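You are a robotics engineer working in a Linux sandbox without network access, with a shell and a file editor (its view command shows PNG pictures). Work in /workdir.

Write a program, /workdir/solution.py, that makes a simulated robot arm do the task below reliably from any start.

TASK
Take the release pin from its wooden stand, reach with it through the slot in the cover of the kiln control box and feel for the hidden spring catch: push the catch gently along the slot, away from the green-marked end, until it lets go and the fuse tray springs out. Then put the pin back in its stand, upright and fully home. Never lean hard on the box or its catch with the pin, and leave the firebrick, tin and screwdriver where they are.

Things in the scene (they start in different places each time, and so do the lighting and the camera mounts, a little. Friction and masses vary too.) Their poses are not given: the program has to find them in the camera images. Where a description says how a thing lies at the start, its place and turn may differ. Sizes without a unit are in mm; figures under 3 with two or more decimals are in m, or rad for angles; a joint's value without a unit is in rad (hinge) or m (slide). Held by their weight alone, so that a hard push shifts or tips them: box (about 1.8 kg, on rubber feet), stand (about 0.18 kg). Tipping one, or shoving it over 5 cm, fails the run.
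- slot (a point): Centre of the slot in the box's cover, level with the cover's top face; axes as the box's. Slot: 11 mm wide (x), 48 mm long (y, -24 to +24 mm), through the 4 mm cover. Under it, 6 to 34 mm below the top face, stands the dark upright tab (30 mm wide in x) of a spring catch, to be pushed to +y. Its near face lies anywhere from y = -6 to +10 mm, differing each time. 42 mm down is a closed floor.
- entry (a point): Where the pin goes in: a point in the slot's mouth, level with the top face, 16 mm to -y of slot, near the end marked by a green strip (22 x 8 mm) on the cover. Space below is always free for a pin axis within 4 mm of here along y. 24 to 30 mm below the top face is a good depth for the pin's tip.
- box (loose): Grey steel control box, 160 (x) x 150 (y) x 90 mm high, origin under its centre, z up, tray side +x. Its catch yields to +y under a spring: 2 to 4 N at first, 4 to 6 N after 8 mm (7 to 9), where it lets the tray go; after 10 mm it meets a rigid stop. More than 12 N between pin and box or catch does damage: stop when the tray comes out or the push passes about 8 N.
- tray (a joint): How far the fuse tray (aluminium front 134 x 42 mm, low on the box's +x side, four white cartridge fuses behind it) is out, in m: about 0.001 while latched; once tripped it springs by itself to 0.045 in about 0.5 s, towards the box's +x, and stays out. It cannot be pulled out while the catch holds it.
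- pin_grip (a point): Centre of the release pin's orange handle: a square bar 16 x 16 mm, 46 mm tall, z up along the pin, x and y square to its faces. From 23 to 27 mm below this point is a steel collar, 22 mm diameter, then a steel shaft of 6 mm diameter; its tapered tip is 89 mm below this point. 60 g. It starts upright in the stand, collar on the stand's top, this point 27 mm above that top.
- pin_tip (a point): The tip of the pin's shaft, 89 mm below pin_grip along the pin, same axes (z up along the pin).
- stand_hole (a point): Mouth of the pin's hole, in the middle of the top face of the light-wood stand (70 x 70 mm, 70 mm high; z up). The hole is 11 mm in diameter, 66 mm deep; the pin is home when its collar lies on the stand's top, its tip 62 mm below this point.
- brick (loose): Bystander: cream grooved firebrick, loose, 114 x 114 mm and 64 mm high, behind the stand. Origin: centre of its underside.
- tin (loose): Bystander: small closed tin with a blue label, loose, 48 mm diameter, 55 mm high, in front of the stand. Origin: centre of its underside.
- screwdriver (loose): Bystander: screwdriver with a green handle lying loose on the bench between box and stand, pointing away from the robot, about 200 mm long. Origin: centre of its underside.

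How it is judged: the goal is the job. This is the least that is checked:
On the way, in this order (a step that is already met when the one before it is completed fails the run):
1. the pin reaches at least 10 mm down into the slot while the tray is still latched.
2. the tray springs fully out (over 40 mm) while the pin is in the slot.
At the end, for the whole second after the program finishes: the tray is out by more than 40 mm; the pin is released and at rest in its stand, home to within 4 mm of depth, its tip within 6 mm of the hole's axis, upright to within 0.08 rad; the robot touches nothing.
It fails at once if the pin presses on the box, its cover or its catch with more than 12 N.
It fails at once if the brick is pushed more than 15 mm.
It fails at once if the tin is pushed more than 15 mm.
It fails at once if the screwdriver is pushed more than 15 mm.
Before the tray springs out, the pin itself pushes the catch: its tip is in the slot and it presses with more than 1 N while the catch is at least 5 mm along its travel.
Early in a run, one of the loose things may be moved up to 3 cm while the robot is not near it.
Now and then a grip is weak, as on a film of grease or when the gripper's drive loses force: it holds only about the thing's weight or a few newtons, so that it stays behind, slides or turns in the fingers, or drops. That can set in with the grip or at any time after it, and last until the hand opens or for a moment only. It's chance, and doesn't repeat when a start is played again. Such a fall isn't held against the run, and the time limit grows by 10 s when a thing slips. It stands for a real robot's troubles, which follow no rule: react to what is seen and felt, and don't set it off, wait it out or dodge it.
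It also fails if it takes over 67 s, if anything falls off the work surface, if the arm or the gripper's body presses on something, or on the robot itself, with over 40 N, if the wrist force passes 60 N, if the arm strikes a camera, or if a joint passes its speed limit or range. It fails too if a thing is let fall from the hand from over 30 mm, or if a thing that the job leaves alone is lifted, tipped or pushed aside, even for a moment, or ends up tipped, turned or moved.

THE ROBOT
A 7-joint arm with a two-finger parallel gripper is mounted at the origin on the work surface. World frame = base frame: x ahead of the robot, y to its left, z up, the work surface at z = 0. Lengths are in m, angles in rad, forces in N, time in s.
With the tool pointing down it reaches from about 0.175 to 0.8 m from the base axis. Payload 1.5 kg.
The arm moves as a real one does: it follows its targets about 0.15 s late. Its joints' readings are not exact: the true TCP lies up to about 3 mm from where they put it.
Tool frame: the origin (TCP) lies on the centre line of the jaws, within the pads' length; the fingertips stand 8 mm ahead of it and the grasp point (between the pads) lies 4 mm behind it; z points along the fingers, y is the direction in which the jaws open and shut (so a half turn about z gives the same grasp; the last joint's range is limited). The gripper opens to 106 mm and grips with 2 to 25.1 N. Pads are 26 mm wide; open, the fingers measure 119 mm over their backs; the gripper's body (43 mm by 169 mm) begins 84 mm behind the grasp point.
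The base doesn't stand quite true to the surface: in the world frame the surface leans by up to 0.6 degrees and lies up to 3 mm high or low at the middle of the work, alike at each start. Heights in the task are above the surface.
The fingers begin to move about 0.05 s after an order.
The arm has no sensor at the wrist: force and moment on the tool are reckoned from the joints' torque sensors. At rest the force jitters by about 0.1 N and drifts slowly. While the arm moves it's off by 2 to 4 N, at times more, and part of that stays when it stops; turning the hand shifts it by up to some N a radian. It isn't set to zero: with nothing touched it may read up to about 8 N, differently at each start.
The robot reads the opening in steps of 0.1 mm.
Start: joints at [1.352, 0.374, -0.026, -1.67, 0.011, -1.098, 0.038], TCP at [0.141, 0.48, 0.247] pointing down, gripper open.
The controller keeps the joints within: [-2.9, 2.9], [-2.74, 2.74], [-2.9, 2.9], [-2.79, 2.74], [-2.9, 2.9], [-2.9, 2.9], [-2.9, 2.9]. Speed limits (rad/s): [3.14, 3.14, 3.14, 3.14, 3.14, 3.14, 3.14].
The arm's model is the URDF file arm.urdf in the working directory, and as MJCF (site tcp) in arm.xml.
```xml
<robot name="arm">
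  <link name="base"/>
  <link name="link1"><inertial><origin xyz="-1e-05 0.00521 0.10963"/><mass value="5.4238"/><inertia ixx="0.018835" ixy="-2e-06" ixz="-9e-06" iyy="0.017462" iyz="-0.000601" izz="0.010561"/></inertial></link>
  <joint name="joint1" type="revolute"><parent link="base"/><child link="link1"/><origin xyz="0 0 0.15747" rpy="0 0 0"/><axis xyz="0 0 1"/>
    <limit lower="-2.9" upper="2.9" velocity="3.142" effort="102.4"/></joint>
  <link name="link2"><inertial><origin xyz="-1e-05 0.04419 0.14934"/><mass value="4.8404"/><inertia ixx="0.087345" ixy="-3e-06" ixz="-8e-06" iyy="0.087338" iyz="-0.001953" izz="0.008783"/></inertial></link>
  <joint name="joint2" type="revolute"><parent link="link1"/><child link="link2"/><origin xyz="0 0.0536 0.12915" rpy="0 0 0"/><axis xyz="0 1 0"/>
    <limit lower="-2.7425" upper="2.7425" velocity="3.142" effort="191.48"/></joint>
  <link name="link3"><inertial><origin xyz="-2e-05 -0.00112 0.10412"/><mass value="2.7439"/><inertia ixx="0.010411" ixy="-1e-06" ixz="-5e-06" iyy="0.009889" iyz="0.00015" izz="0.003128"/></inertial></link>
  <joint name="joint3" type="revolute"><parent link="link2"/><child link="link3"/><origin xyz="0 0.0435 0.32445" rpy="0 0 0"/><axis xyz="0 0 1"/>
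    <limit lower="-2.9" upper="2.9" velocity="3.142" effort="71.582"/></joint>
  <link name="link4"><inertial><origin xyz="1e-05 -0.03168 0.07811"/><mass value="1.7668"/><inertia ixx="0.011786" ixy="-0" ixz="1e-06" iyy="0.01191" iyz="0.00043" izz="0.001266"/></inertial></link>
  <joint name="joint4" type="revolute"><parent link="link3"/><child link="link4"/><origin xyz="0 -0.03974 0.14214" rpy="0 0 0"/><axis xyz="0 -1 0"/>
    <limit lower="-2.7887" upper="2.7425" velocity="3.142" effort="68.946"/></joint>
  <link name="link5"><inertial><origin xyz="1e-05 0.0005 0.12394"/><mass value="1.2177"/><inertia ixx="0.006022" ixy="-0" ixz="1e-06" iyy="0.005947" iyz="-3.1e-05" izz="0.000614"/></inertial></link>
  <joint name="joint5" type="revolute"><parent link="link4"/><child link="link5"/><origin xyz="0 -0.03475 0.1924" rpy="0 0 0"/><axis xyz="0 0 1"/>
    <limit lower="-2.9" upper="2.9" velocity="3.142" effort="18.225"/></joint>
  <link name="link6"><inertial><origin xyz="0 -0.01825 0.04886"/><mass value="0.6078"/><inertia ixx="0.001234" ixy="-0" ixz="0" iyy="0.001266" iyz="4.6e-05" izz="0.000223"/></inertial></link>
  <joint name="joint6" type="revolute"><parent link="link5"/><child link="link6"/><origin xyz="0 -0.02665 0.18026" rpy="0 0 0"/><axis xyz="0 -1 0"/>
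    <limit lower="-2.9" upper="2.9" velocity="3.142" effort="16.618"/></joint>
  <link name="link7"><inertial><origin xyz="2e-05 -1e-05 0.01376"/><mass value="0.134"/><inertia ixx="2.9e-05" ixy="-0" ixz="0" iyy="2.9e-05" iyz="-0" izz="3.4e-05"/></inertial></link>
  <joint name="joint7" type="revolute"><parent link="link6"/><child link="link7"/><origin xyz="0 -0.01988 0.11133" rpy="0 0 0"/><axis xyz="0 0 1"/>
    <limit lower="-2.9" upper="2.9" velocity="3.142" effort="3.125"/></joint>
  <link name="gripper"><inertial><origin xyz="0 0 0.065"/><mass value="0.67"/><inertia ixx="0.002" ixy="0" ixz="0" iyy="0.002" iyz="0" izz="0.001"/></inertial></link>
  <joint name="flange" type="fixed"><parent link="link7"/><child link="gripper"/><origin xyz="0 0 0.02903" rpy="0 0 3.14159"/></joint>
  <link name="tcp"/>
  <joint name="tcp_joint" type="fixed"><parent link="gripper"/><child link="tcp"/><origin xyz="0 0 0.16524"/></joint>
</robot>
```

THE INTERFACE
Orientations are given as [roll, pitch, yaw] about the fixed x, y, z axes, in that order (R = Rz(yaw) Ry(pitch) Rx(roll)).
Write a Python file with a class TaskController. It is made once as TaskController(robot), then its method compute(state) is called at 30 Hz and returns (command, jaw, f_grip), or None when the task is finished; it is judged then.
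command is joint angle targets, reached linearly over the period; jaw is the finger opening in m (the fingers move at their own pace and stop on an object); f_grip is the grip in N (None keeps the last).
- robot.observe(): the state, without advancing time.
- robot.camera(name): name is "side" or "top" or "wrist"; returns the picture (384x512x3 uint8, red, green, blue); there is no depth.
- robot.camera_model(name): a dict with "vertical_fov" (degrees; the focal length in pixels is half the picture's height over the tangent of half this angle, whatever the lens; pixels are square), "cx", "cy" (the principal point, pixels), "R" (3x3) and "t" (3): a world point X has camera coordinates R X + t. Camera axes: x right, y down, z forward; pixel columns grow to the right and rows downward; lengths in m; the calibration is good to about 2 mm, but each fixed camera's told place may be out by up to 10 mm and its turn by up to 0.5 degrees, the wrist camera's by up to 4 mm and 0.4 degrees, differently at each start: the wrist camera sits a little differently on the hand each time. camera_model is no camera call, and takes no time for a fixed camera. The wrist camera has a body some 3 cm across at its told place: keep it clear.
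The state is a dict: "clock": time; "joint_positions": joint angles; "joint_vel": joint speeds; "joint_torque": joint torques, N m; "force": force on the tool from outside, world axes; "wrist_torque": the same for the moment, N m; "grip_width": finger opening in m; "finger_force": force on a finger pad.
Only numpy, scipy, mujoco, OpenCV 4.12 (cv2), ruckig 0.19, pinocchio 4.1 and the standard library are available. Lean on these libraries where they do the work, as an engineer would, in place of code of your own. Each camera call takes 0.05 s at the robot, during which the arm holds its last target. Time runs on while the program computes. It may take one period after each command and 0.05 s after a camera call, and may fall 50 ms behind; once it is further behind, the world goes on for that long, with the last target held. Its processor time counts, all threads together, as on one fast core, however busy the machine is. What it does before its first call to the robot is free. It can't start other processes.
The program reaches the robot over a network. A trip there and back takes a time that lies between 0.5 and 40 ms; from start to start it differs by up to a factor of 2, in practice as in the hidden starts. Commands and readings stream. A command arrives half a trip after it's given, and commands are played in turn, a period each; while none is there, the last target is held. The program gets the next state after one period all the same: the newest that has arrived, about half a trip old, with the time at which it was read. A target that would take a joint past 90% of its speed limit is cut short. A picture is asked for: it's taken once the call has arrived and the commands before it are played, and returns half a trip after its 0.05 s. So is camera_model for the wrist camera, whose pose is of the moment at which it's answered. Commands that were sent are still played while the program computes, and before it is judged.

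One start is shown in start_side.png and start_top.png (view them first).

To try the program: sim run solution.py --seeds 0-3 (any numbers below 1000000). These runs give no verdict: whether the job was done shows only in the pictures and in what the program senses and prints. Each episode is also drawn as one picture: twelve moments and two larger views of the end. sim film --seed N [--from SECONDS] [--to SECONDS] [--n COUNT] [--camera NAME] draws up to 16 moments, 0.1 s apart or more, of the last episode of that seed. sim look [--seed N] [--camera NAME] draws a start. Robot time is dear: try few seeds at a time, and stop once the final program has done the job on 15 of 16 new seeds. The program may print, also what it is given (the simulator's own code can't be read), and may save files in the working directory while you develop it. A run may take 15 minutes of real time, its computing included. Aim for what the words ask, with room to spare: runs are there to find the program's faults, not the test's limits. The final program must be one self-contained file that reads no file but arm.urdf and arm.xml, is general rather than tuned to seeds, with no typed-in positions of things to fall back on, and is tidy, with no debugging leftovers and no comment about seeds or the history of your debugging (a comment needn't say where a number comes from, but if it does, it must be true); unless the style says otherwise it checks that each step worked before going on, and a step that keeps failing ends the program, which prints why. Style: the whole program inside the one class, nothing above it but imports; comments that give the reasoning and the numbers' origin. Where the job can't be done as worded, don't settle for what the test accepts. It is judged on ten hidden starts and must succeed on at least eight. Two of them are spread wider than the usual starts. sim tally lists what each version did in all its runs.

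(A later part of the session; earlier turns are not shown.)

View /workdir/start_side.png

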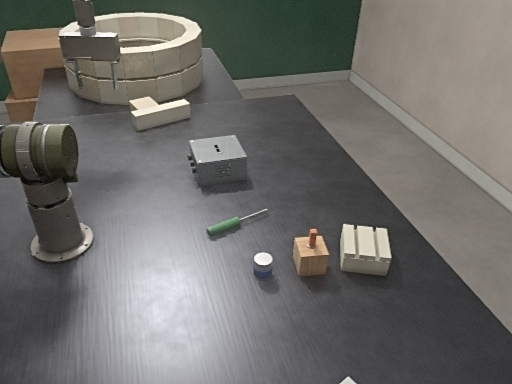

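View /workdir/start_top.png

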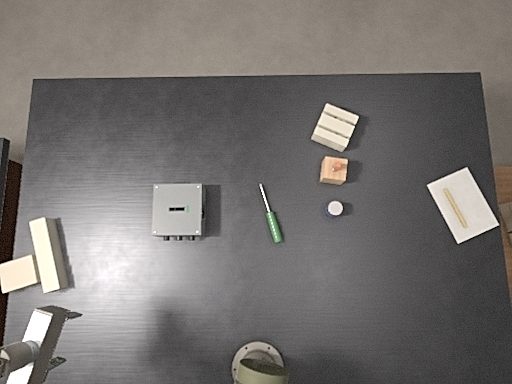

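```bash
cd /workdir; cat > solution.py <<'E'
import itertools

import cv2
import mujoco
import numpy as np
from scipy.optimize import least_squares


class TaskController:
    """Trips the kiln box's catch with the release pin and puts the pin back.

    The top camera finds box and stand roughly. Everything fine is measured with the wrist
    camera from close by, so that the joints' errors cancel between seeing and acting. The
    job is written as generators: each `yield` sends one command. Poses are 4x4 matrices; the
    box's frame is `slot`, the stand's is `stand_hole`, the pin's is `pin_grip`.
    """

    class Fault(Exception):
        """A step keeps failing: the program ends."""

    class Lost(Exception):
        """The pin is not in the hand where it should be: it has to be found again."""

    DT = 1 / 30
    TRIES = 4

    # Sizes from the task.
    BOX_HEIGHT, STAND_HEIGHT = 0.09, 0.07
    TIP, COLLAR = 0.089, 0.027      # below pin_grip: the tip, and the collar's underside
    ENTRY, FLOOR = -0.016, 0.042    # the entry's y; the floor's depth under the slot
    DEPTH = 0.027                   # the middle of the advised 24 to 30 mm
    STROKE = 0.034                  # entry to the farthest stop: 16 + 10 - 3 + 10 mm, and 1 spare

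    GRIP = 25.0                     # full force: the catch levers at the jaws from some 70 mm
    BITE = 0.009                    # TCP below pin_grip, leaving the fingertips 6 mm over the collar
    CARRY = 0.135                   # tip height: clears the box even if the pin slides 40 mm
    SAFE = 0.21                     # TCP height at which an empty hand clears everything
    REST = (0, 0.4, 0, -1.65, 0, -1.1, 0)   # elbow up, tool down, much like the start
    JOINT_RANGE = (2.8, 2.0, 2.8, 2.65, 2.8, 2.3, 2.85)  # inside the limits, and not folded up

    def __init__(self, robot):
        cv2.setNumThreads(1)
        self.robot = robot
        self.model = mujoco.MjModel.from_xml_path("arm.xml")
        self.data = mujoco.MjData(self.model)

        # Shapes to fit: convex point sets, each with the colour channel that shows its outline.
        # The green strip's place and the handle's apparent width (its edges are rounded and
        # shaded) were measured in wrist pictures.
        self.box_shape = [(self.cuboid((0, 0, 0), (0.16, 0.15, 0)), "grey"),
                          (self.cuboid((0, -0.033, 0), (0.022, 0.008, 0)), "green")]
        self.stand_shape = [(self.cuboid((0, 0, -0.035), (0.07, 0.07, 0.07)), "wood")]
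        self.handle = self.cuboid((0, 0, 0), (0.0153, 0.0153, 0.0456))
        self.pin_shape = [(self.handle, "orange")]

        # Points on the hand in the tool frame, for clearance checks: the fingers as opened for
        # a fallen pin, then the gripper's body, the camera and the wrist.
        self.finger_points = self.cuboid((0, 0, -0.04), (0.026, 0.054, 0.096), 4)
        self.body_points = np.vstack([self.cuboid((0, 0, -0.126), (0.043, 0.169, 0.076), 5),
                                      self.cuboid((0.066, 0, -0.145), (0.04, 0.04, 0.04)),
                                      self.cuboid((0, 0, -0.25), (0.09, 0.09, 0.17), 3)])

        self.box = self.stand = None
        self.held = None            # the pin's pose in the tool frame, while it is held
        self.held_width = 0.0       # the finger opening just after the grasp
        self.row_bias = np.zeros(2)  # seen minus modelled rows of the held handle's ends
        self.last_seen = None       # where the hand last had the pin
        self.tripped = False

        self.state = robot.observe()
        self.forces = [self.state["force"]]
        self.q = np.array(self.state["joint_positions"])
        self.jaw = 0.08
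        camera, self.K = self.told_camera("wrist")
        self.mount = self.told_mount = np.linalg.inv(self.tool()) @ camera
        self.job = self.run()

    def compute(self, state):
        self.state = state
        self.forces = self.forces[-4:] + [state["force"]]
        if self.held is not None and self.has_pin():
            self.last_seen = self.tool()
        try:
            next(self.job)
        except StopIteration:
            return None
        except self.Fault as fault:
            self.say(f"Stopped: {fault}.")
            return None
        return self.q.copy(), self.jaw, self.GRIP

    def say(self, text):
        print(f"{self.state['clock']:5.1f} s  {text}")

    # ------------------------------------------------------------------ geometry

    @staticmethod
    def frame(position=(0, 0, 0), turn=(0, 0, 0)):
        T = np.eye(4)
        T[:3, :3] = cv2.Rodrigues(np.array(turn, float))[0]
        T[:3, 3] = position
        return T

    @staticmethod
    def apply(T, points):
        return np.asarray(points) @ T[:3, :3].T + T[:3, 3]

    @staticmethod
    def yaw(T):
        return np.arctan2(T[1, 0], T[0, 0])

    @staticmethod
    def bearing(T):
        return np.arctan2(T[1, 3], T[0, 3])

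    @staticmethod
    def cuboid(centre, size, n=2):
        """A grid of points filling a cuboid; by default its corners."""
        grid = np.array(list(itertools.product(np.linspace(-0.5, 0.5, n), repeat=3)))
        return np.unique(grid * size + centre, axis=0)

    def upright(self, position, yaw):
        return self.frame(position, (0, 0, yaw))

    def raised(self, T, height):
        return self.frame((0, 0, height)) @ T

    def over(self, target, yaw, height, back=0.066, side=0.0):
        """Tool pointing down near a target; 66 mm back puts the camera right above it."""
        return self.upright((*target[:2, 3], height), yaw) @ self.frame((-back, side, 0), (np.pi, 0, 0))

    def tip_at(self, mouth, height):
        """The tool pose that holds the pin upright with its tip this far above a mouth."""
        return self.raised(mouth, self.TIP + height) @ np.linalg.inv(self.held)

    def is_clear(self, T):
        """Whether the hand at this pose keeps off the box, its tray, the stand and the bystanders."""
        fingers, body = self.apply(T, self.finger_points), self.apply(T, self.body_points)
        # The box's outline takes in its cable glands at -x and the open tray at +x.
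        for thing, low, high in ((self.box, (-0.1, -0.08), (0.14, 0.08)),
                                 (self.stand, (-0.038, -0.038), (0.038, 0.038))):
            for points, gap in ((fingers, -0.002), (body, 0.012)):
                P = self.apply(np.linalg.inv(thing), points)
                if np.any((P[:, :2] > low).all(1) & (P[:, :2] < high).all(1) & (P[:, 2] < gap)):
                    return False
        return body[:, 2].min() > 0.078  # the brick, the tallest bystander, is 64 mm high

    # ------------------------------------------------------------------ motion

    def fk(self, q):
        self.data.qpos[:] = q
        mujoco.mj_kinematics(self.model, self.data)
        T = np.eye(4)
        T[:3, :3], T[:3, 3] = self.data.site_xmat[0].reshape(3, 3), self.data.site_xpos[0]
        return T

    def tool(self):
        return self.fk(self.state["joint_positions"])

    def ik(self, goal, q):
        """Joints for a pose, near q, or None. The weights keep the elbow from swivelling."""
        J, weight = np.zeros((6, 7)), np.array([1, 1, 0.05, 1, 0.3, 1, 1])
        for _ in range(40):
            T = self.fk(q)
            error = np.r_[goal[:3, 3] - T[:3, 3], cv2.Rodrigues(goal[:3, :3] @ T[:3, :3].T)[0].ravel()]
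            if np.abs(error).max() < 2e-5:
                return q if np.all(np.abs(q) < self.JOINT_RANGE) and q[3] < -0.25 else None
            mujoco.mj_comPos(self.model, self.data)
            mujoco.mj_jacSite(self.model, self.data, J[:3], J[3:], 0)
            step = (J * weight).T @ np.linalg.solve((J * weight) @ J.T + 1e-6 * np.eye(6), error)
            q = q + step * min(1, 0.3 / np.abs(step).max())
        return None

    def posture(self, *poses):
        """Joints for the first pose from which the later ones can be reached too, or None."""
        bearing = self.bearing(poses[0])
        twist = (bearing - self.yaw(poses[0]) + np.pi) % (2 * np.pi) - np.pi
        for swivel in (0, 0.6, -0.6):  # swivelling the elbow brings the last joint off its limit
            q = self.ik(poses[0], np.add(self.REST, (bearing, 0, swivel, 0, 0, 0, twist)))
            if q is not None and all(self.line(q, goal) is not None for goal in poses[1:]):
                return q
        return None

    def line(self, q, goal):
        """Joint waypoints, about 10 mm apart, along a straight line to a pose, or None."""
        start = self.fk(q)
        shift = goal[:3, 3] - start[:3, 3]
        turn = cv2.Rodrigues(goal[:3, :3] @ start[:3, :3].T)[0].ravel()
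        path = [q]
        n = 1 + int(max(np.linalg.norm(shift) / 0.01, np.linalg.norm(turn) / 0.1))
        for s in np.arange(1, n + 1) / n:
            T = self.frame(turn=s * turn) @ start
            T[:3, 3] = start[:3, 3] + s * shift
            q = self.ik(T, q)
            if q is None or np.abs(q - path[-1]).max() > 0.3:  # a jump means a singularity
                return None
            path.append(q)
        return np.array(path)

    def play(self, path, speed):
        """Follows evenly spaced waypoints with a minimum-jerk profile.

        Its peak speed is 1.9 times the mean, so a mean of 1.1 rad/s stays at two thirds of the
        joints' limit; 2 sqrt(length) seconds keep the acceleration under 1.5 m/s^2.
        """
        length = np.linalg.norm(self.fk(path[-1])[:3, 3] - self.fk(path[0])[:3, 3])
        sweep = np.abs(np.diff(path, axis=0)).max() * (len(path) - 1)
        n = 1 + int(max(length / speed, 2 * np.sqrt(length), sweep / 1.1, 0.1) / self.DT)
        for u in np.arange(1, n + 1) / n:
            s = u ** 3 * (10 - 15 * u + 6 * u * u) * (len(path) - 1)
            i = min(int(s), len(path) - 2)
            self.q = path[i] + (s - i) * (path[i + 1] - path[i])
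            yield

    def move(self, goal, speed=0.3):
        path = self.line(self.q, goal)
        if path is None:
            raise self.Fault("a straight move is out of the arm's reach")
        yield from self.play(path, speed)

    def swing(self, q):
        """A move in joint space, for long ways above everything on the bench."""
        if q is None:
            raise self.Fault("a pose is out of the arm's reach")
        path = np.array([self.q, q])
        # Turning a tilted hand can make the way sag: then take it higher up.
        ends = [self.fk(end) for end in path]
        sag = min(T[2, 3] for T in ends) - min(self.fk(way)[2, 3] for way in np.linspace(*path, 9))
        if sag > 0.01:
            middle = self.ik(self.raised(self.fk(path.mean(0)), sag), path.mean(0))
            if middle is None:
                raise self.Fault("there is no clear way to the next pose")
            s = np.linspace(0, 1, 21)[:, None]
            path = np.linspace(*path, 21) + 4 * s * (1 - s) * (middle - path.mean(0))
        yield from self.play(path, 0.4)

    def rise(self, height):
        T = self.fk(self.q)
        if T[2, 3] < height - 0.002:
            yield from self.move(self.raised(T, height - T[2, 3]))

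    def step(self, shift):
        q = self.ik(self.frame(shift) @ self.fk(self.q), self.q)
        if q is None:
            raise self.Fault("a straight move is out of the arm's reach")
        self.q = q
        yield

    def feel(self, direction, distance, speed, limit):
        """Moves straight until the force against the move has grown by the limit; True if it did."""
        zero = np.mean(self.forces, axis=0)
        n = max(1, round(distance / speed / self.DT))
        for i in range(n + 6):  # the arm is still under way for 0.2 s after the last step
            if (zero - self.state["force"]) @ direction > limit:
                yield from self.step(-direction * (0.002 + 0.2 * speed))  # takes back that lead
                yield from self.wait(0.2)
                return True
            yield from self.step(direction * distance / n * (i < n))
        return False

    def wait(self, seconds):
        for _ in range(round(seconds / self.DT)):
            yield

    def settle(self):
        yield from self.wait(0.25)
        for _ in range(12):
            if np.linalg.norm(self.tool()[:3, 3] - self.fk(self.q)[:3, 3]) < 0.0005:
                break
            yield

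    def set_jaw(self, opening):
        """Orders an opening and waits for the fingers to stop."""
        self.jaw = opening
        yield from self.wait(0.2)
        for _ in range(20):
            before = self.state["grip_width"]
            yield from self.wait(0.1)
            if abs(self.state["grip_width"] - before) < 0.0003:
                break

    # ------------------------------------------------------------------ pictures

    def told_camera(self, name):
        model = self.robot.camera_model(name)
        T = np.eye(4)
        T[:3, :3], T[:3, 3] = model["R"], model["t"]
        f = 192 / np.tan(np.radians(model["vertical_fov"]) / 2)
        return np.linalg.inv(T), np.array([[f, 0, model["cx"]], [0, f, model["cy"]], [0, 0, 1]])

    def picture(self):
        image = self.robot.camera("wrist")
        self.state = self.robot.observe()
        return {"image": np.float32(image), "tool": self.tool(), "K": self.K}

    def look(self):
        yield from self.settle()
        return self.picture()

    def camera(self, view):
        return view["camera"] if "camera" in view else view["tool"] @ self.mount

    def project(self, view, points, camera=None):
        camera = self.camera(view) if camera is None else camera
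        P = (np.asarray(points) - camera[:3, 3]) @ camera[:3, :3] @ view["K"].T
        return P[..., :2] / P[..., 2:]

    def ray(self, view, pixel):
        camera = self.camera(view)
        direction = camera[:3, :3] @ np.linalg.solve(view["K"], (*pixel, 1))
        return camera[:3, 3], direction / np.linalg.norm(direction)

    def rectify(self, view, plane, half, step):
        """The picture as laid on a plane: columns along its x, rows along its y."""
        M = view["K"] @ (np.linalg.inv(self.camera(view)) @ plane @ self.frame((-half[0], -half[1], 0)))[:3]
        size = tuple(round(2 * h / step) + 1 for h in half)
        return cv2.warpPerspective(view["image"], M[:, [0, 1, 3]] * (step, step, 1), size,
                                   flags=cv2.INTER_LINEAR | cv2.WARP_INVERSE_MAP)

    @staticmethod
    def channel(image, name):
        r, g, b = np.moveaxis(image, -1, 0)
        if name == "orange":  # about zero on wood and greys; the second term rejects the blue tin
            return np.minimum(r - 2 * g + b, r - g)
        if name == "wood":
            return r - b
        if name == "green":
            return g - (r + b) / 2
        return (r + g + b) / 3

    def orange_mask(self, image):
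        """The handle's pixels: it reads 0.05 or more of its brightness, wood 0.01 or less."""
        total = image.sum(-1) + 30
        return (self.channel(image, "orange") > 0.03 * total) & (self.channel(image, "wood") > 0.08 * total)

    @staticmethod
    def turned_grids(half, step, yaws):
        """For each yaw, a square template's pixel coordinates in the turned thing's axes."""
        n = round(half / step)
        u, v = np.meshgrid(*[np.arange(-n, n + 1) * step] * 2)
        for yaw in yaws:
            yield yaw, u * np.cos(yaw) + v * np.sin(yaw), v * np.cos(yaw) - u * np.sin(yaw)

    def spot_box(self, view, centre, half, step):
        """Rough pose of a dark slot on a plain cover with green at one end, or None."""
        plane = self.frame((*centre, self.BOX_HEIGHT))
        image = self.rectify(view, plane, half, step)
        grey, green = self.channel(image, "grey"), self.channel(image, "green")
        best, pose = 0.55, None
        for yaw, x, y in self.turned_grids(0.04, step, np.radians(np.arange(-90, 90, 5))):
            slot = np.clip((0.0055 - abs(x)) / step + 0.5, 0, 1) * np.clip((0.024 - abs(y)) / step + 0.5, 0, 1)
            _, score, _, (i, j) = cv2.minMaxLoc(cv2.matchTemplate(grey, np.float32(-slot), cv2.TM_CCOEFF_NORMED))
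            patch = green[j:j + len(x), i:i + len(x)]
            near, far = (patch[(abs(x) < 0.009) & (abs(y - end) < 0.004)].mean() for end in (-0.033, 0.033))
            if score > best and abs(near - far) > 4:
                place = (np.array([i, j]) + len(x) // 2) * step - half
                best, pose = score, plane @ self.upright((*place, 0), yaw + np.pi * (far > near))
        return pose

    def spot_stand(self, view, centre, half, step):
        """Rough pose of a lone 70 mm square of wood colour, or None."""
        plane = self.frame((*centre, self.STAND_HEIGHT))
        image = self.rectify(view, plane, half, step)
        total = image.sum(-1) + 30
        wood = (image[..., 0] - image[..., 1] > 0.025 * total) & (self.channel(image, "wood") > 0.08 * total)
        best, pose = 0.5, None
        for yaw, x, y in self.turned_grids(0.06, step, np.radians(np.arange(-45, 45, 5))):
            top = np.float32(np.maximum(abs(x), abs(y)) < 0.035)
            overlap = cv2.matchTemplate(np.float32(wood), top, cv2.TM_CCORR) / top.sum()
            around = cv2.matchTemplate(np.float32(wood), 1 - top, cv2.TM_CCORR) / (1 - top).sum()
            _, score, _, corner = cv2.minMaxLoc(overlap - around)
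            if score > best:
                place = (np.array(corner) + len(x) // 2) * step - half
                best, pose = score, plane @ self.upright((*place, 0), yaw)
        return pose

    def spot_handle(self, view):
        """Pixels of the largest orange patch of about the handle's size, or None."""
        count, labels, stats, centres = cv2.connectedComponentsWithStats(np.uint8(self.orange_mask(view["image"])))
        for i in 1 + np.argsort(-stats[1:count, cv2.CC_STAT_AREA]):
            origin, direction = self.ray(view, centres[i])
            distance = (0.05 - origin[2]) / direction[2]
            area = stats[i, cv2.CC_STAT_AREA] * (distance / self.K[0, 0]) ** 2
            # The handle shows 256 mm^2 end on and 1100 at most, more if nearer than assumed
            # here; the orange lamp on the box is much smaller.
            if 220e-6 < area < 3000e-6:
                return np.argwhere(labels == i)[:, ::-1]
        return None

    def outline(self, view, points, colour, reach):
        """Looks for a convex shape's outline within `reach` pixels of where it is expected.

        Returns the model points that found an edge, their edge pixels and normals, and how many
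        were tried.
        """
        if colour not in view:
            view[colour] = cv2.GaussianBlur(self.channel(view["image"], colour), (0, 0), 0.7)
        uv = self.project(view, points)
        hull = cv2.convexHull(np.float32(uv), returnPoints=False).ravel()
        along, normal = [np.zeros((0, 3))], [np.zeros((0, 2))]
        for a, b in zip(hull, np.roll(hull, -1)):
            length = np.linalg.norm(uv[b] - uv[a])
            if length > 7:  # 3 pixels at each corner are left out, where the blur rounds it
                t = np.linspace(3 / length, 1 - 3 / length, int(np.clip(length / 3, 2, 24)))[:, None]
                along.append((1 - t) * points[a] + t * points[b])
                n = (uv[b] - uv[a])[::-1] * (1, -1) / length
                normal.append(np.tile(n * np.sign(n @ (uv[a] - uv.mean(0))), (len(t), 1)))
        along, normal = np.vstack(along), np.vstack(normal)
        if not len(along):
            return along, normal, normal, 0
        pixel, offsets = self.project(view, along), np.arange(-reach - 1, reach + 1.1, 0.5)
        grid = np.float32(pixel[:, None] + offsets[:, None] * normal[:, None])
        profile = cv2.remap(view[colour], grid[..., 0], grid[..., 1], cv2.INTER_LINEAR, borderMode=cv2.BORDER_REPLICATE)
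        drop = profile[:, :-2] - profile[:, 2:]
        if colour == "grey":  # glare can make the bench lighter than the cover
            drop = abs(drop)
        i = drop[:, 1:-1].argmax(1) + 1
        before, peak, after = (drop[np.arange(len(i)), i + k] for k in (-1, 0, 1))
        found = (peak > 3) & (peak >= before) & (peak >= after)
        shift = offsets[i + 1] + 0.25 * (before - after) / np.minimum(before - 2 * peak + after, -1e-6)
        return along[found], (pixel + shift[:, None] * normal)[found], normal[found], len(found)

    def fit(self, views, shape, guess, spread, reaches=(10, 5, 3, 2), calibrate=False):
        """Fits a shape's outline in wrist pictures; returns its pose and the share of edge found.

        `spread` is how far the guess may be out, in its own axes (3 shifts, 3 turns). With
        `calibrate` the camera's mount is fitted as well, about its told place.
        """
        sigma = np.r_[spread, [0.003] * 3 + [0.004] * 3 if calibrate else []]
        x = np.zeros(len(sigma))

        def poses(x):
            d = x * sigma
            mount = self.told_mount @ self.frame(d[6:9], d[9:]) if calibrate else self.mount
            return guess @ self.frame(d[:3], d[3:6]), mount

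        def misfit(x):
            pose, mount = poses(x)
            return np.concatenate([
                ((self.project(view, self.apply(pose, points), view["tool"] @ mount) - pixel) * normal).sum(1)
                for view, points, pixel, normal in seen])

        def cost(x):  # Cauchy loss on the edges, as fingers and shadows cross them; plain priors
            r = misfit(x) / (reach / 4)
            return np.r_[np.sign(r) * np.sqrt(np.log1p(r * r)) * reach / 4, x]

        for reach in reaches:
            pose, self.mount = poses(x)
            seen, sought = [], 0
            for view, (points, colour) in itertools.product(views, shape):
                along, pixel, normal, count = self.outline(view, self.apply(pose, points), colour, reach)
                seen.append((view, self.apply(np.linalg.inv(pose), along), pixel, normal))
                sought += count
            x = least_squares(cost, x, method="lm", ftol=1e-3, xtol=1e-3).x
        pose, self.mount = poses(x)
        return pose, (abs(misfit(x)) < 1).sum() / max(sought, 1)

    def fit_on_bench(self, views, shape, guess, **options):
        """A fit for box or stand, whose height and tilt the bench fixes to within its lean."""
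        guess = self.upright(guess[:3, 3], self.yaw(guess))
        return self.fit(views, shape, guess, (0.02, 0.02, 0.004, 0.006, 0.006, 0.2), **options)

    def tray_view(self, view):
        """The strip in front of the box, at the fuses' height, from 88 to 132 mm off the slot."""
        return self.rectify(view, self.box @ self.frame((0.11, 0, -0.06)), (0.022, 0.054), 0.001)

    def tray_is_out(self, view):
        """Whether the four white fuses show out to where they lie when the tray is fully out.

        Measured in wrist pictures: they are 27 mm apart and 16 mm thick, and their white ends
        106 mm from the slot. The stripe 100 to 103 mm is white only within 6 mm of that.
        """
        stripe = self.channel(self.tray_view(view), "grey")[:, 12:16].mean(1)
        fuse = abs(np.arange(-54, 55) % 27 - 13.5) < 8
        return stripe[fuse].mean() > stripe[~fuse].mean() + 10 and np.corrcoef(stripe, fuse)[0, 1] > 0.6

    # ------------------------------------------------------------------ the pin in the hand

    def has_pin(self):
        return self.state["grip_width"] > 0.012

    def grip_is_firm(self):
        """False when the drive has lost force or the pin is prising the jaws apart."""
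        return self.state["finger_force"] > 0.7 * self.GRIP and self.state["grip_width"] < self.held_width + 0.001

    def expected_rows(self, held):
        rows = self.project({"camera": self.mount, "K": self.K}, self.apply(held, self.handle))[:, 1]
        return np.array([rows.min(), rows.max()])

    def seen_rows(self, view):
        """The picture rows of the handle's two ends, seen down the gap between the fingers."""
        column = round(self.project({"camera": self.mount, "K": self.K}, self.held[:3, 3])[0])
        strip = view["image"][:, column - 7:column + 8].mean(1)
        runs = np.flatnonzero(np.diff(np.r_[0, self.orange_mask(strip), 0])).reshape(-1, 2)
        if not self.has_pin() or not len(runs) or np.diff(runs).max() < 25:
            raise self.Lost
        slope = np.gradient(cv2.GaussianBlur(self.channel(strip, "orange")[:, None], (0, 0), 1).ravel())
        rows = []
        for end, sign in zip(runs[np.diff(runs).argmax()], (1, -1)):
            near = np.clip(np.arange(end - 5, end + 5), 0, len(slope) - 1)
            weight = np.maximum(sign * slope[near] - 0.5 * (sign * slope[near]).max(), 0) + 1e-9
            rows.append(weight @ near / weight.sum())
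        return np.array(rows)

    def update_held(self, rows, spread):
        """Flat pads leave the pin three ways to move: across, along itself and about the jaw axis.

        Two rows fix two of them; `spread` says which are likely to have changed.
        """
        def moved(x):
            across, along, pitch = x * spread
            return self.held @ self.frame((across, 0, along), (0, pitch, 0))

        def cost(x):  # the rows are good to about 0.4 pixels
            return np.r_[(self.expected_rows(moved(x)) + self.row_bias - rows) / 0.4, x]

        self.held = moved(least_squares(cost, np.zeros(3)).x)

    def slipped(self, view):
        """Checks the hold, and follows the pin if it has moved in the fingers."""
        rows = self.seen_rows(view)
        moved = abs(rows - self.row_bias - self.expected_rows(self.held)).max() > 1.5
        if moved:
            self.update_held(rows, (0.0005, 0.02, 0.1))
            self.say("The pin has moved in the fingers.")
        elif not self.grip_is_firm():
            self.say("The grip is weak.")
        return moved or not self.grip_is_firm()

    def grasp(self, pin, spread):
        """Closes on the pin at this pose and notes how it sits in the hand."""
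        for _ in range(self.TRIES):
            yield from self.set_jaw(0.0)
            self.held_width = self.state["grip_width"]
            if not self.has_pin():
                raise self.Lost
            if self.grip_is_firm():
                break
            self.say("The grip is weak: closing again.")
            yield from self.set_jaw(0.024)
        else:
            raise self.Fault("the gripper gives no firm grip")
        view = self.picture()
        # The jaws centre the pin and square it to themselves; the rest stays as it was.
        held = np.linalg.inv(view["tool"]) @ pin
        pitch = np.arctan2(held[0, 2], -held[2, 2])
        self.held = self.frame(held[:3, 3] * (1, 0, 1), (np.pi, 0, 0)) @ self.frame(turn=(0, pitch, 0))
        rows = self.seen_rows(view)
        self.update_held(rows, spread)
        self.row_bias = rows - self.expected_rows(self.held)

    def release(self, opening):
        self.held = None
        yield from self.set_jaw(opening)

    # ------------------------------------------------------------------ the job

    def run(self):
        yield from self.survey()
        pin = yield from self.calibrate()
        for _ in range(self.TRIES + 1):
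            try:
                if pin is None:
                    pin = yield from self.find_pin()
                yield from self.pick(pin)
                # A pin picked up lying sits askew in the hand: it goes to the stand first.
                if not self.tripped and self.held[2, 2] < -0.98:
                    yield from self.trip_catch()
                pin = yield from self.put_back()
                if self.tripped:
                    self.say("Done: the tray is out and the pin is home.")
                    return
            except self.Lost:
                self.say("The pin is not where it should be: looking for it.")
                pin = None
        yield from self.release(0.05)
        raise self.Fault("the pin will not go home" if self.tripped else "the catch could not be tripped")

    def survey(self):
        """Finds box and stand in the top picture, anywhere in front of the arm and in its reach."""
        camera, K = self.told_camera("top")
        for _ in range(self.TRIES):
            view = {"image": np.float32(self.robot.camera("top")), "camera": camera, "K": K}
            self.box = self.spot_box(view, (0.5, 0), (0.36, 0.6), 0.003)
            self.stand = self.spot_stand(view, (0.5, 0), (0.36, 0.6), 0.004)
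            if self.box is not None and self.stand is not None:
                return
            yield from self.wait(0.3)
        raise self.Fault("the top camera does not show the " + ("box" if self.box is None else "stand"))

    def calibrate(self):
        """Measures the stand, the pin and the wrist camera's mount; returns the pin's pose.

        The mount may be 4 mm out and the slot leaves the pin 2.5 mm. Between two views the
        hand turns 80 degrees about its axis, which turns the mount's error but not the stand.
        """
        for _ in range(self.TRIES):
            yaw = self.bearing(self.stand)
            yield from self.rise(self.SAFE)
            yield from self.swing(self.posture(self.over(self.stand, yaw + 1.4, self.SAFE)))
            first = yield from self.look()
            stand = self.spot_stand(first, self.stand[:2, 3], (0.13, 0.13), 0.002)
            if stand is None:
                continue
            self.stand, _ = self.fit_on_bench([first], self.stand_shape, stand)
            yield from self.swing(self.posture(self.over(self.stand, yaw, 0.155)))
            views = [first, (yield from self.look())]
            self.stand, share = self.fit_on_bench(views, self.stand_shape, self.stand,
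                                                  reaches=(16, 8, 4, 2), calibrate=True)
            pin, pin_share = self.fit_pin_at_home(views)
            if share > 0.7 and pin_share > 0.5:
                self.last_seen = pin
                return pin
        raise self.Fault("the wrist camera does not show the pin in its stand")

    def fit_pin_at_home(self, views):
        """The pin's pose if it is home, which leaves it only its turn and the hole's play."""
        fits = [self.fit(views, self.pin_shape, self.stand @ self.upright((0, 0, self.COLLAR), turn),
                         (0.003, 0.003, 0.0001, 0.001, 0.001, 0.5), (6, 3, 2)) for turn in (0, 0.52, -0.52)]
        pin, share = max(fits, key=lambda fit: fit[1])
        return pin, share * (np.linalg.norm(pin[:2, 3] - self.stand[:2, 3]) < 0.005)

    def find_pin(self):
        """Finds the pin's pose wherever it has ended up, standing, leaning or lying."""
        yield from self.release(0.08)
        yield from self.rise(self.SAFE)
        between = self.frame((self.box[:3, 3] + self.stand[:3, 3]) / 2)
        for place, height in ((self.last_seen, 0.28), (self.box, 0.38), (self.stand, 0.38), (between, 0.45)):
            yield from self.swing(self.posture(self.over(place, self.bearing(place), height, back=0.02)))
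            view = yield from self.look()
            pixels = self.spot_handle(view)
            if pixels is None:
                continue
            origin, direction = self.ray(view, pixels.mean(0))
            target = self.frame(origin + direction * (0.05 - origin[2]) / direction[2])
            views = []
            for side, back in ((0.07, 0.03), (-0.07, 0.06)):  # a stereo pair 14 cm apart
                q = self.posture(self.over(target, self.bearing(target), 0.19, back, side))
                if q is not None:
                    yield from self.swing(q)
                    views.append((yield from self.look()))
            pin = self.locate_pin([view] + views)
            if pin is not None:
                self.last_seen = pin
                return pin
        raise self.Fault("the pin cannot be found")

    def locate_pin(self, views):
        """The pin's pose from two or more pictures of its handle, or None."""
        sights = [(view, pixels) for view in views if (pixels := self.spot_handle(view)) is not None]
        if len(sights) < 2:
            return None
        views = [view for view, _ in sights]
        rays = [self.ray(view, pixels.mean(0)) for view, pixels in sights]
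        across = [np.eye(3) - np.outer(direction, direction) for _, direction in rays]
        centre = np.linalg.lstsq(np.vstack(across), np.concatenate([A @ ray[0] for A, ray in zip(across, rays)]))[0]

        # Try attitudes on a grid, comparing the handle's extent in 8 picture directions.
        angles = np.radians(np.arange(0, 180, 22.5))
        directions = np.array([np.cos(angles), np.sin(angles)])
        poses = np.array([self.upright(centre, heading) @ self.frame(turn=(0, lean, 0)) @ self.frame(turn=(0, 0, roll))
                          for heading, lean, roll in itertools.product(
                              np.radians(range(0, 360, 12)), np.radians(range(0, 91, 15)), np.radians((0, 30, 60)))])
        corners = self.handle @ poses[:, :3, :3].transpose(0, 2, 1) + centre
        error = sum(abs(np.ptp(self.project(view, corners) @ directions, axis=1)
                        - np.ptp(pixels @ directions, axis=0)).sum(1) for view, pixels in sights)
        pin, share = self.fit(views, self.pin_shape, poses[error.argmin()], (0.005,) * 3 + (0.3,) * 3, (5, 3, 2))
        if share < 0.45:
            return None
        if abs(pin[2, 2]) > 0.5:
            return pin
        # Lying, the handle looks alike from both ends: the shaft's edges tell them apart.
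        return max(pin, pin @ self.frame(turn=(np.pi, 0, 0)), key=lambda pose: self.shaft_contrast(views, pose))

    def shaft_contrast(self, views, pin):
        heading = np.arctan2(pin[1, 2], pin[0, 2])
        plane = self.upright(self.apply(pin, (0, 0, -0.055)), heading) @ self.frame(turn=(0, -np.arcsin(pin[2, 2]), 0))
        profiles = (self.rectify(view, plane, (0.025, 0.006), 0.0005).mean((1, 2)) for view in views)
        return sum(np.ptp(profile) for profile in profiles)

    def plan_pick(self, pin):
        """A clear grasp of the pin: the tool's pose, and the joints for 55 mm short of it."""
        lean = np.arccos(np.clip(pin[2, 2], -1, 1))
        if lean < 0.7:  # from the top, on the pair of faces that turns the hand least
            grasps = [pin @ self.frame(turn=(0, 0, k * np.pi / 2)) @ self.frame((0, 0, -self.BITE), (np.pi, 0, 0))
                      for k in range(4)]
            grasps.sort(key=lambda T: -np.cos(self.yaw(T) - self.bearing(pin)))
        else:
            # From above, leaning back over the handle's end so that the hand need not lie flat
            # to stand the pin up. The pads' lowest corner stops 7 mm below the handle's middle,
            # 1 mm short of its underside.
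            base = self.upright(self.apply(pin, (0, 0, 0.002)), np.arctan2(pin[1, 2], pin[0, 2]))
            grasps = [base @ self.frame((0, 0, 0.008 * np.cos(tilt) + 0.013 * np.sin(tilt) - 0.007), (0, tilt, 0))
                      @ self.frame(turn=(np.pi, 0, 0)) for tilt in (0.5, 0.25, 0.0)]
        for grasp in grasps:
            short = grasp @ self.frame((0, 0, -0.055))
            above = self.raised(short, max(0, self.SAFE - short[2, 3]))
            if self.is_clear(grasp) and self.is_clear(short):
                q = self.posture(above, short, grasp)
                if q is not None:
                    return grasp, short, q
        raise self.Fault("the pin lies where the hand cannot get at it")

    def pick(self, pin):
        """Takes the pin and lifts it to carrying height."""
        grasp, short, q = self.plan_pick(pin)
        standing = pin[2, 2] > np.cos(0.7)
        self.jaw = 0.05 if standing else 0.036
        if np.abs(q - self.q).max() > 0.9 or self.tool()[2, 2] > -0.95:
            yield from self.rise(self.SAFE)
            yield from self.swing(q)
        yield from self.move(short)
        yield from self.move(grasp @ self.frame((0, 0, -0.015)))
        yield from self.wait(0.2)
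        yield from self.feel(grasp[:3, 2], 0.015, 0.03, 7)
        spread = np.array((0.0007, 0.0007, 0.003 if pin[2, 2] > 0.9995 else 0.03))
        for _ in range(self.TRIES):
            yield from self.grasp(pin, spread)
            if not standing:
                break
            # Draw it 20 mm first: if it stays behind, it is still in its hole to be taken again.
            start = self.fk(self.q)
            yield from self.move(self.frame(0.02 * pin[:3, 2]) @ start)
            yield from self.wait(0.2)
            if not self.slipped(self.picture()):
                yield from self.move(self.frame(0.075 * pin[:3, 2]) @ start)
                break
            yield from self.move(pin @ np.linalg.inv(self.held), 0.04)
            yield from self.release(0.028)
            yield from self.move(grasp)
            yield from self.settle()
        else:
            raise self.Fault("the pin keeps slipping out of the grip")
        yield from self.rise(self.CARRY + self.TIP - self.BITE)

    def insert(self, mouth, depth, creep, speed):
        """Puts the tip into a mouth from just above it; True if it went to this depth.

        It creeps through the 9 mm where a miss would show, since the arm presses on for 0.2 s
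        after the force is felt. After a miss it tries beside: first along the camera's line of
        sight, where the tip's place is known least well.
        """
        down = np.array([0, 0, -1.0])
        for offset in ((0, 0), (3, 0), (-3, 0), (0, 3), (0, -3), (6, 0), (-6, 0)):
            aim = mouth @ self.frame((*np.multiply(offset, 0.001), 0))
            yield from self.move(self.tip_at(aim, 0.004), 0.05)
            yield from self.settle()
            if not (yield from self.feel(down, 0.009, creep, 4.5)):
                return not (yield from self.feel(down, depth - 0.005, speed, 6.5))
            self.say("The tip has missed the opening.")
            yield from self.move(self.tip_at(aim, 0.005))
            self.slipped(self.picture())
        return False

    def entry(self):
        return self.upright(self.apply(self.box, (0, self.ENTRY, 0)), self.yaw(self.box))

    def measure_box(self):
        """Measures the box afresh, ending with the tip over the entry; True if the pin slipped."""
        slipped = False
        for _ in range(self.TRIES):
            # 45 mm back, the slot is seen clear of the pin even if the box has been moved.
            yield from self.rise(self.CARRY + self.TIP - self.BITE)
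            aside = self.tip_at(self.entry() @ self.frame((-0.045, 0, 0)), self.CARRY - self.BOX_HEIGHT)
            yield from self.swing(self.posture(aside))
            far = yield from self.look()
            slipped |= self.slipped(far)
            rough = self.spot_box(far, self.box[:2, 3], (0.11, 0.11), 0.002)
            if rough is None:
                continue
            self.box, share = self.fit_on_bench([far], self.box_shape, rough)
            if share < 0.4 or np.linalg.norm(self.box[:2, 3] - rough[:2, 3]) > 0.005:
                continue
            yield from self.move(self.tip_at(self.entry(), 0.012))
            near = yield from self.look()
            slipped |= self.slipped(near)
            self.box, share = self.fit_on_bench([far, near], self.box_shape, self.box, reaches=(3, 2))
            if share > 0.45:
                return slipped
        raise self.Fault("the wrist camera does not show the box's slot")

    def trip_catch(self):
        """Puts the pin into the slot, pushes until the tray is out and draws the pin again.

        The tool's y lies along the slot, so that the catch pushes against a pad and not along
        it, and the camera is on the tray's side.
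        """
        slipped = yield from self.measure_box()
        inside = yield from self.insert(self.entry(), self.DEPTH, 0.005, 0.015)
        if inside:
            for limit in (7.0, 7.5, 8.0):
                if self.slipped(self.picture()) or slipped:
                    yield from self.regrip()
                slipped = yield from self.push(limit)
                yield from self.move(self.tip_at(self.entry(), -self.DEPTH) if not slipped else
                                     self.beside_entry(), 0.05)
                self.tripped = self.tray_is_out((yield from self.look()))
                if self.tripped:
                    break
                self.say("The tray is still in.")
        # Draw it a little first: if it stays behind, it is still between the fingers.
        for _ in range(self.TRIES):
            yield from self.move(self.raised(self.fk(self.q), 0.012))
            yield from self.wait(0.2)
            if not (self.slipped(self.picture()) or slipped) or not inside:
                break
            yield from self.regrip()
            slipped = False
        yield from self.rise(self.CARRY + self.TIP - self.BITE)

    def beside_entry(self):
        """The present tool pose, taken straight back along the slot to the entry."""
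        T, along = self.fk(self.q), self.box[:3, 1]
        return self.frame(along * ((self.entry()[:3, 3] - T[:3, 3]) @ along)) @ T

    def regrip(self):
        """Takes a fresh grip in the slot, where the pin stands on the floor between the jaws."""
        self.say("Taking a fresh grip in the slot.")
        yield from self.release(0.022)
        pin = self.raised(self.entry(), self.TIP - self.FLOOR)
        yield from self.move(pin @ self.frame((0, 0, -self.BITE), (np.pi, 0, 0)), 0.05)
        yield from self.settle()
        # Its height is known; it may have leant across the slot.
        yield from self.grasp(pin, np.array((0.005, 0.0005, 0.06)))
        yield from self.move(self.tip_at(self.entry(), -self.DEPTH), 0.04)
        yield from self.settle()

    def push(self, limit):
        """Pushes along the slot until the tray moves or the force passes the limit.

        The rigid stop may lie only 1 mm past the release. At 0.18 mm a step, with a picture
        every fourth, the pin makes 3 mm/s and halts within about 1.5 mm of the release.
        Returns True if the pin slipped.
        """
        along, stride = self.box[:3, 1], 0.00018
        free, before = [], None
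        for i in range(round(self.STROKE / stride)):
            # The first 7 mm are always free: the force's zero is taken there, under way.
            if i * stride < 0.006:
                free.append(self.state["force"])
            zero = np.mean(free[-15:], axis=0)
            if (zero - np.mean(self.forces[-2:], axis=0)) @ along > limit:
                self.say("The push has reached its force limit.")
                return False
            # The catch cannot let go in the first 14 mm.
            if i % 4 == 0 and i * stride > 0.012 or not self.grip_is_firm():
                view = self.picture()
                if self.slipped(view):
                    return True
                # The tray's front shows as a bar across the strip as soon as it is 5 mm out.
                now = self.channel(self.tray_view(view), "grey")
                if before is not None and abs(now - before).mean(0).max() > 15:
                    yield from self.step(-0.001 * along)
                    yield from self.wait(0.5)
                    view = self.picture()
                    if not self.tray_is_out(view):
                        yield from self.step(0.001 * along)
                if self.tray_is_out(view):
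                    return False
                before = now
            yield from self.step(stride * along)
        return False

    def plan_return(self):
        """The pin's turn for the stand that needs the least motion, and joints for a look at it."""
        straight = self.held[2, 2] < -0.95
        options = []
        for k in range(0, 8, 2 if straight else 1):
            mouth = self.upright(self.stand[:3, 3], self.yaw(self.stand) + k * np.pi / 4)
            above, home = self.tip_at(mouth, self.CARRY - self.STAND_HEIGHT), self.tip_at(mouth, self.COLLAR - self.TIP)
            # Stand off so that the fingers do not hide the stand.
            for shift in ((-0.05, 0, 0),) if straight else ((0, 0.1, -0.05), (0, -0.1, -0.05)):
                q = self.posture(above @ self.frame(shift), above, home) if self.is_clear(home) else None
                if q is not None:
                    options.append((np.abs(q - self.q).max(), q, self.yaw(mouth)))
                    break
        if not options:
            raise self.Fault("the stand cannot be reached with the pin held this way")
        return min(options, key=lambda option: option[0])[1:]

    def put_back(self):
        """Seats the pin in its stand and lets go; returns its pose there."""
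        for _ in range(self.TRIES):
            yield from self.rise(self.CARRY + self.TIP - self.BITE)
            self.slipped(self.picture())
            q, yaw = self.plan_return()
            yield from self.swing(q)
            view = yield from self.look()
            self.slipped(view)
            rough = self.spot_stand(view, self.stand[:2, 3], (0.12, 0.12), 0.002) if self.held[2, 2] < -0.95 else None
            stand, share = self.fit_on_bench([view], self.stand_shape, self.stand if rough is None else
                                             self.upright((*rough[:2, 3], self.stand[2, 3]), self.yaw(rough)),
                                             reaches=(24, 12, 6, 3, 2))
            if share < 0.5:
                continue
            self.stand, mouth = stand, self.upright(stand[:3, 3], yaw)
            yield from self.move(self.tip_at(mouth, 0.03))
            self.slipped(self.picture())
            # It stops 1 mm short, so as not to press on the stand; the pin drops the rest.
            yield from self.insert(mouth, self.TIP - self.COLLAR - 0.001, 0.012, 0.035)
            self.slipped(self.picture())
            if (self.tool() @ self.held)[2, 3] - stand[2, 3] < self.COLLAR + 0.015:
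                break
        else:
            raise self.Fault("the pin does not go into its stand")
        yield from self.release(0.05)
        views = [self.picture()]
        yield from self.move(self.fk(self.q) @ self.frame((0, 0, -0.06)))
        views.append((yield from self.look()))
        self.stand, _ = self.fit_on_bench(views[1:], self.stand_shape, self.stand, reaches=(4, 2))
        pin, share = self.fit_pin_at_home(views)
        if share < 0.4:
            raise self.Lost
        return pin
E
cat > dev/dbg.py <<'E'
class Mid(Base):
    def fit(s,views,shape,*a,**k):
        p,sh=super().fit(views,shape,*a,**k)
        if VERB: print('   fit %.1f'%s.robot.observe()['clock'],shape[0][1],len(views),np.round(p[:3,3]*1e3,1),'yaw %.3f'%s.yaw(p),np.round(p[:3,2],3),'%.2f'%sh, np.round((s.mount-s.told_mount)[:3,3]*1e3,1) if k.get('calibrate') else '')
        return p,sh
    def seen_rows(s,v):
        r=super().seen_rows(v); d=r-s.row_bias-s.expected_rows(s.held); s.dev=getattr(s,'dev',[])+[abs(d).max()]
        if VERB and abs(d).max()>.8: print('   rows %.1f'%s.state['clock'],np.round(d,1))
        return r
    def update_held(s,*a):
        super().update_held(*a); print('   held %.1f'%s.state['clock'],np.round(s.held[:3,3]*1e3,1),np.round(s.held[:3,2],3),'w %.1f f %.1f'%(s.state['grip_width']*1e3,s.state['finger_force']))
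VERB=True
E
python dev/mk.py solution.py dev/dbg.py; sim run dev/run.py --seeds 4-6
```

```text
seed 4: ran (34.68 s, 0.19 s of it while the program computed)
  peaks (forces smoothed over 0.04 s; joint_speed as a share of its limit): {'wrist_N': 4.12, 'joint_speed': 0.63}
  printed:
    id 47732
       fit 2.9 wood 1 [ 495.4 -191.5   69. ] yaw -0.223 [-0. -0.  1.] 1.00 
       fit 4.9 wood 2 [ 495.  -190.3   68.6] yaw -0.224 [-0.  0.  1.] 1.00 [ 0.7 -0.8 -0.2]
       fit 4.9 orange 2 [ 494.6 -190.1   95.6] yaw -0.263 [-0.  0.  1.] 0.95 
       fit 4.9 orange 2 [ 494.7 -190.1   95.6] yaw -0.214 [-0.  0.  1.] 0.90 
       fit 4.9 orange 2 [ 494.5 -190.2   95.6] yaw -0.263 [-0.  0.  1.] 0.92 
       rows 7.3 [-1.  -2.2]
       held 7.3 [ 0.3  0.  -8.2] [ 0.001 -0.    -1.   ] w 15.8 f 25.0
       rows 7.9 [-0.4  1. ]
       rows 10.7 [-1.1 -0.2]
       fit 10.7 grey 1 [624.6 121.8  89. ] yaw -0.246 [-0.002 -0.     1.   ] 0.80 
       rows 11.8 [-1.  -0.3]
       fit 11.8 grey 2 [624.8 121.6  89.1] yaw -0.247 [-0.002  0.002  1.   ] 0.83 
       rows 16.1 [-1.1 -0.3]
       rows 18.5 [-1.2 -0.3]
       rows 18.7 [-1.1 -0.3]
       rows 18.9 [-1.1 -0.3]
       rows 19.2 [-1.1 -0.3]
       rows 19.4 [-1.  -0.3]
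       rows 19.6 [-1.1 -0.3]
       rows 19.8 [-1.  -0.3]
       rows 20.1 [-1.1 -0.3]
       rows 20.3 [-1.1 -0.3]
       rows 20.5 [-1.1 -0.3]
       rows 20.8 [-1.1 -0.3]
       rows 21.0 [-1.  -0.3]
       rows 21.2 [-1.  -0.3]
       rows 21.4 [-0.9 -0.3]
       rows 21.7 [-1.  -0.2]
       rows 21.9 [-1.1 -0.3]
       rows 22.1 [-1.  -0.3]
       rows 22.4 [-1.2 -0.3]
       rows 24.7 [-0.9 -0.4]
       rows 25.3 [-0.9 -0.3]
       fit 27.1 wood 1 [ 493.6 -189.4   68.7] yaw -0.223 [-0.  0.  1.] 1.00 
       rows 27.7 [-0.4 -1.7]
       held 27.7 [ 0.3  0.  -7.2] [ 0.008 -0.    -1.   ] w 15.8 f 25.0
     27.7 s  The pin has moved in the fingers.
       rows 31.4 [0.2 1.7]
       held 31.4 [ 0.3  0.  -8.1] [-0.003 -0.    -1.   ] w 15.8 f 25.0
     31.4 s  The pin has moved in the fingers.
       fit 33.3 wood 1 [ 494.  -190.    68.5] yaw -0.223 [-0.004  0.     1.   ] 1.00 
       fit 33.3 orange 2 [ 494.2 -189.8   95.5] yaw -0.205 [-0.004  0.     1.   ] 0.72 
       fit 33.3 orange 2 [ 494.2 -189.8   95.5] yaw -0.201 [-0.004  0.     1.   ] 0.76 
       fit 33.3 orange 2 [ 494.2 -189.8   95.5] yaw -0.210 [-0.004  0.     1.   ] 0.68 
     33.3 s  Done: the tray is out and the pin is home.
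seed 5: ran (52.26 s, 0.27 s of it while the program computed)
  peaks (forces smoothed over 0.04 s; joint_speed as a share of its limit): {'wrist_N': 15.6, 'joint_speed': 0.64}
  printed:
    id 42353
       fit 2.3 wood 1 [482.3 264.6  69.2] yaw -0.320 [-0.  0.  1.] 1.00 
       fit 4.3 wood 2 [480.2 262.5  68.6] yaw -0.321 [-0.  0.  1.] 1.00 [-1.1 -2.3 -0.3]
       fit 4.3 orange 2 [479.8 262.9  95.6] yaw -0.354 [-0.  0.  1.] 1.00 
       fit 4.3 orange 2 [479.9 263.   95.6] yaw -0.315 [-0.  0.  1.] 0.97 
       fit 4.4 orange 2 [479.8 262.9  95.6] yaw -0.379 [-0.  0.  1.] 0.97 
       rows 6.8 [-0.3 -2.4]
       held 6.8 [-0.   0.  -7.8] [ 0.003 -0.    -1.   ] w 15.8 f 25.0
       rows 10.4 [-1.1 -0.5]
       fit 10.4 grey 1 [ 481.1 -198.5   90.6] yaw -0.131 [-0.004  0.002  1.   ] 0.90 
       rows 11.2 [-1.5  0.1]
       held 11.2 [-0.   0.  -7.1] [-0.027 -0.    -1.   ] w 15.8 f 25.0
     11.2 s  The pin has moved in the fingers.
       fit 11.2 grey 2 [ 481.2 -198.4   90.5] yaw -0.131 [-0.006  0.003  1.   ] 0.90 
       rows 15.4 [1.2 0.3]
     15.4 s  Taking a fresh grip in the slot.
     16.9 s  The pin is not where it should be: looking for it.
       fit 22.0 orange 3 [ 502.6 -194.5  114. ] yaw 1.944 [0.588 0.505 0.631] 0.79 
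       rows 24.5 [-0.2  8.3]
       held 24.5 [ 2.1 -0.   4.3] [ 0.358 -0.    -0.934] w 20.5 f 25.0
       rows 25.2 [-15.6   0.9]
       held 25.2 [ 7.2 -0.  -5.1] [ 0.563 -0.    -0.827] w 15.8 f 25.0
     25.2 s  The pin has moved in the fingers.
       rows 27.2 [-1.2 -1.2]
       fit 27.2 wood 1 [479.1 263.9  68.4] yaw -0.323 [-0.003 -0.001  1.   ] 0.78 
       rows 28.1 [-1.1 -1.4]
       rows 31.6 [-1.3 -1.3]
       fit 33.2 wood 1 [480.2 265.   68. ] yaw -0.315 [-0. -0.  1.] 0.45 
       fit 33.2 orange 2 [480.8 266.3  95. ] yaw -0.533 [-0. -0.  1.] 0.19 
       fit 33.2 orange 2 [476.8 262.6  95. ] yaw -0.303 [-0. -0.  1.] 0.17 
       fit 33.2 orange 2 [480.4 263.8  95. ] yaw -0.542 [-0. -0.  1.] 0.16 
     33.2 s  The pin is not where it should be: looking for it.
       fit 39.0 orange 3 [471.2 245.6  75.9] yaw 1.796 [0.318 0.944 0.091] 0.78 
       rows 43.4 [8.3 1.1]
       held 43.4 [-0.9 -0.   6.3] [ 0.863 -0.    -0.505] w 15.8 f 27.0
       rows 44.2 [-3.  -4.9]
       held 44.2 [ 1.9 -0.   4.7] [ 0.829 -0.    -0.559] w 15.8 f 25.0
     44.2 s  The pin has moved in the fingers.
       rows 45.9 [24.7 -2.4]
       held 45.9 [-7.1  0.  10.8] [ 0.609 -0.    -0.793] w 15.8 f 25.0
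     45.9 s  The pin has moved in the fingers.
       fit 45.9 wood 1 [471.5 248.4  68.8] yaw -0.336 [0.    0.001 1.   ] 0.43 
       rows 47.1 [-24.2   0.3]
       held 47.1 [ 7.2 -0.  -8. ] [ 0.744 -0.    -0.668] w 15.8 f 25.0
     47.1 s  The pin has moved in the fingers.
       fit 47.1 wood 1 [471.1 249.4  69.2] yaw -0.336 [-0.002  0.001  1.   ] 0.80 
       rows 47.9 [24.5  0.4]
       held 47.9 [-3.2 -0.   1.4] [ 0.585 -0.    -0.811] w 15.8 f 25.0
     47.9 s  The pin has moved in the fingers.
       rows 50.4 [-24.9  -0.2]
       held 50.4 [ 11.7  -0.  -19.3] [ 0.696 -0.    -0.718] w 15.8 f 25.0
     50.4 s  The pin has moved in the fingers.
       rows 50.9 [-0.1  2. ]
       held 50.9 [ 11.   -0.  -18.6] [ 0.719 -0.    -0.695] w 15.8 f 25.0
     50.9 s  The pin has moved in the fingers.
     50.9 s  Stopped: the stand cannot be reached with the pin held this way.
seed 6: ran (38.93 s, 0.1 s of it while the program computed)
  peaks (forces smoothed over 0.04 s; joint_speed as a share of its limit): {'wrist_N': 22.03, 'joint_speed': 0.62}
  printed:
    id 56673
       fit 3.0 wood 1 [ 585.9 -161.6   75.6] yaw -0.115 [-0.  0.  1.] 1.00 
       fit 5.0 wood 2 [ 584.6 -159.2   75.5] yaw -0.117 [-0.  0.  1.] 1.00 [ 1.6 -1.9 -0. ]
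       fit 5.0 orange 2 [ 584.2 -159.1  102.5] yaw -0.388 [-0.  0.  1.] 0.87 
       fit 5.0 orange 2 [ 585.5 -158.7  102.5] yaw 0.261 [-0.  0.  1.] 0.30 
       fit 5.0 orange 2 [ 584.2 -159.1  102.5] yaw -0.419 [-0.  0.  1.] 0.83 
       rows 7.4 [-2.2 -1.7]
       held 7.4 [ 0.8 -0.  -8.9] [-0.001 -0.    -1.   ] w 15.8 f 25.0
       rows 8.0 [-1.7 -0.1]
       held 8.0 [ 0.9  0.  -8.1] [-0.033 -0.    -0.999] w 15.8 f 25.0
      8.0 s  The pin has moved in the fingers.
       rows 9.7 [2.2 1.9]
       held 9.7 [-1.   0.  -9.1] [ 0.001 -0.    -1.   ] w 15.8 f 25.0
       rows 13.3 [-1.5 -0.1]
       held 13.3 [-1.   0.  -8.3] [-0.028 -0.    -1.   ] w 15.8 f 25.0
     13.3 s  The pin has moved in the fingers.
       fit 13.3 grey 1 [567.  280.1  93.6] yaw -0.072 [-0.001 -0.     1.   ] 0.80 
       fit 14.5 grey 2 [567.1 280.   93.6] yaw -0.073 [-0.003  0.001  1.   ] 0.77 
       rows 18.8 [ 0.  -1.4]
     18.8 s  Taking a fresh grip in the slot.
     20.3 s  The pin is not where it should be: looking for it.
       fit 25.8 orange 3 [584.3 302.1 115.7] yaw 0.733 [0.414 0.788 0.455] 0.79 
       rows 29.3 [-2.3  1.9]
       held 29.3 [ 1.9 -0.   7.2] [ 0.604 -0.    -0.797] w 16.7 f 23.8
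       rows 30.0 [  5.2 -10.5]
       held 30.0 [ 5.5 -0.   2.7] [ 0.434 -0.    -0.901] w 15.7 f 25.0
     30.0 s  The pin has moved in the fingers.
       fit 32.3 wood 1 [ 582.2 -159.7   74.9] yaw -0.113 [0.    0.001 1.   ] 0.99 
       rows 33.2 [-9.8 -1.5]
       held 33.2 [ 18.3  -0.  -23.1] [ 0.432 -0.    -0.902] w 15.7 f 25.0
     33.2 s  The pin has moved in the fingers.
       rows 36.8 [-18.4   1.9]
       held 36.8 [ 30.5  -0.  -48.3] [ 0.466 -0.    -0.885] w 15.7 f 25.0
     36.8 s  The pin has moved in the fingers.
     37.6 s  Stopped: the stand cannot be reached with the pin held this way.
seed 4 drawn, picture: /workdir/pics/film_8_4.png
seed 5 drawn, picture: /workdir/pics/film_8_5.png
seed 6 drawn, picture: /workdir/pics/film_8_6.png
3 run
```

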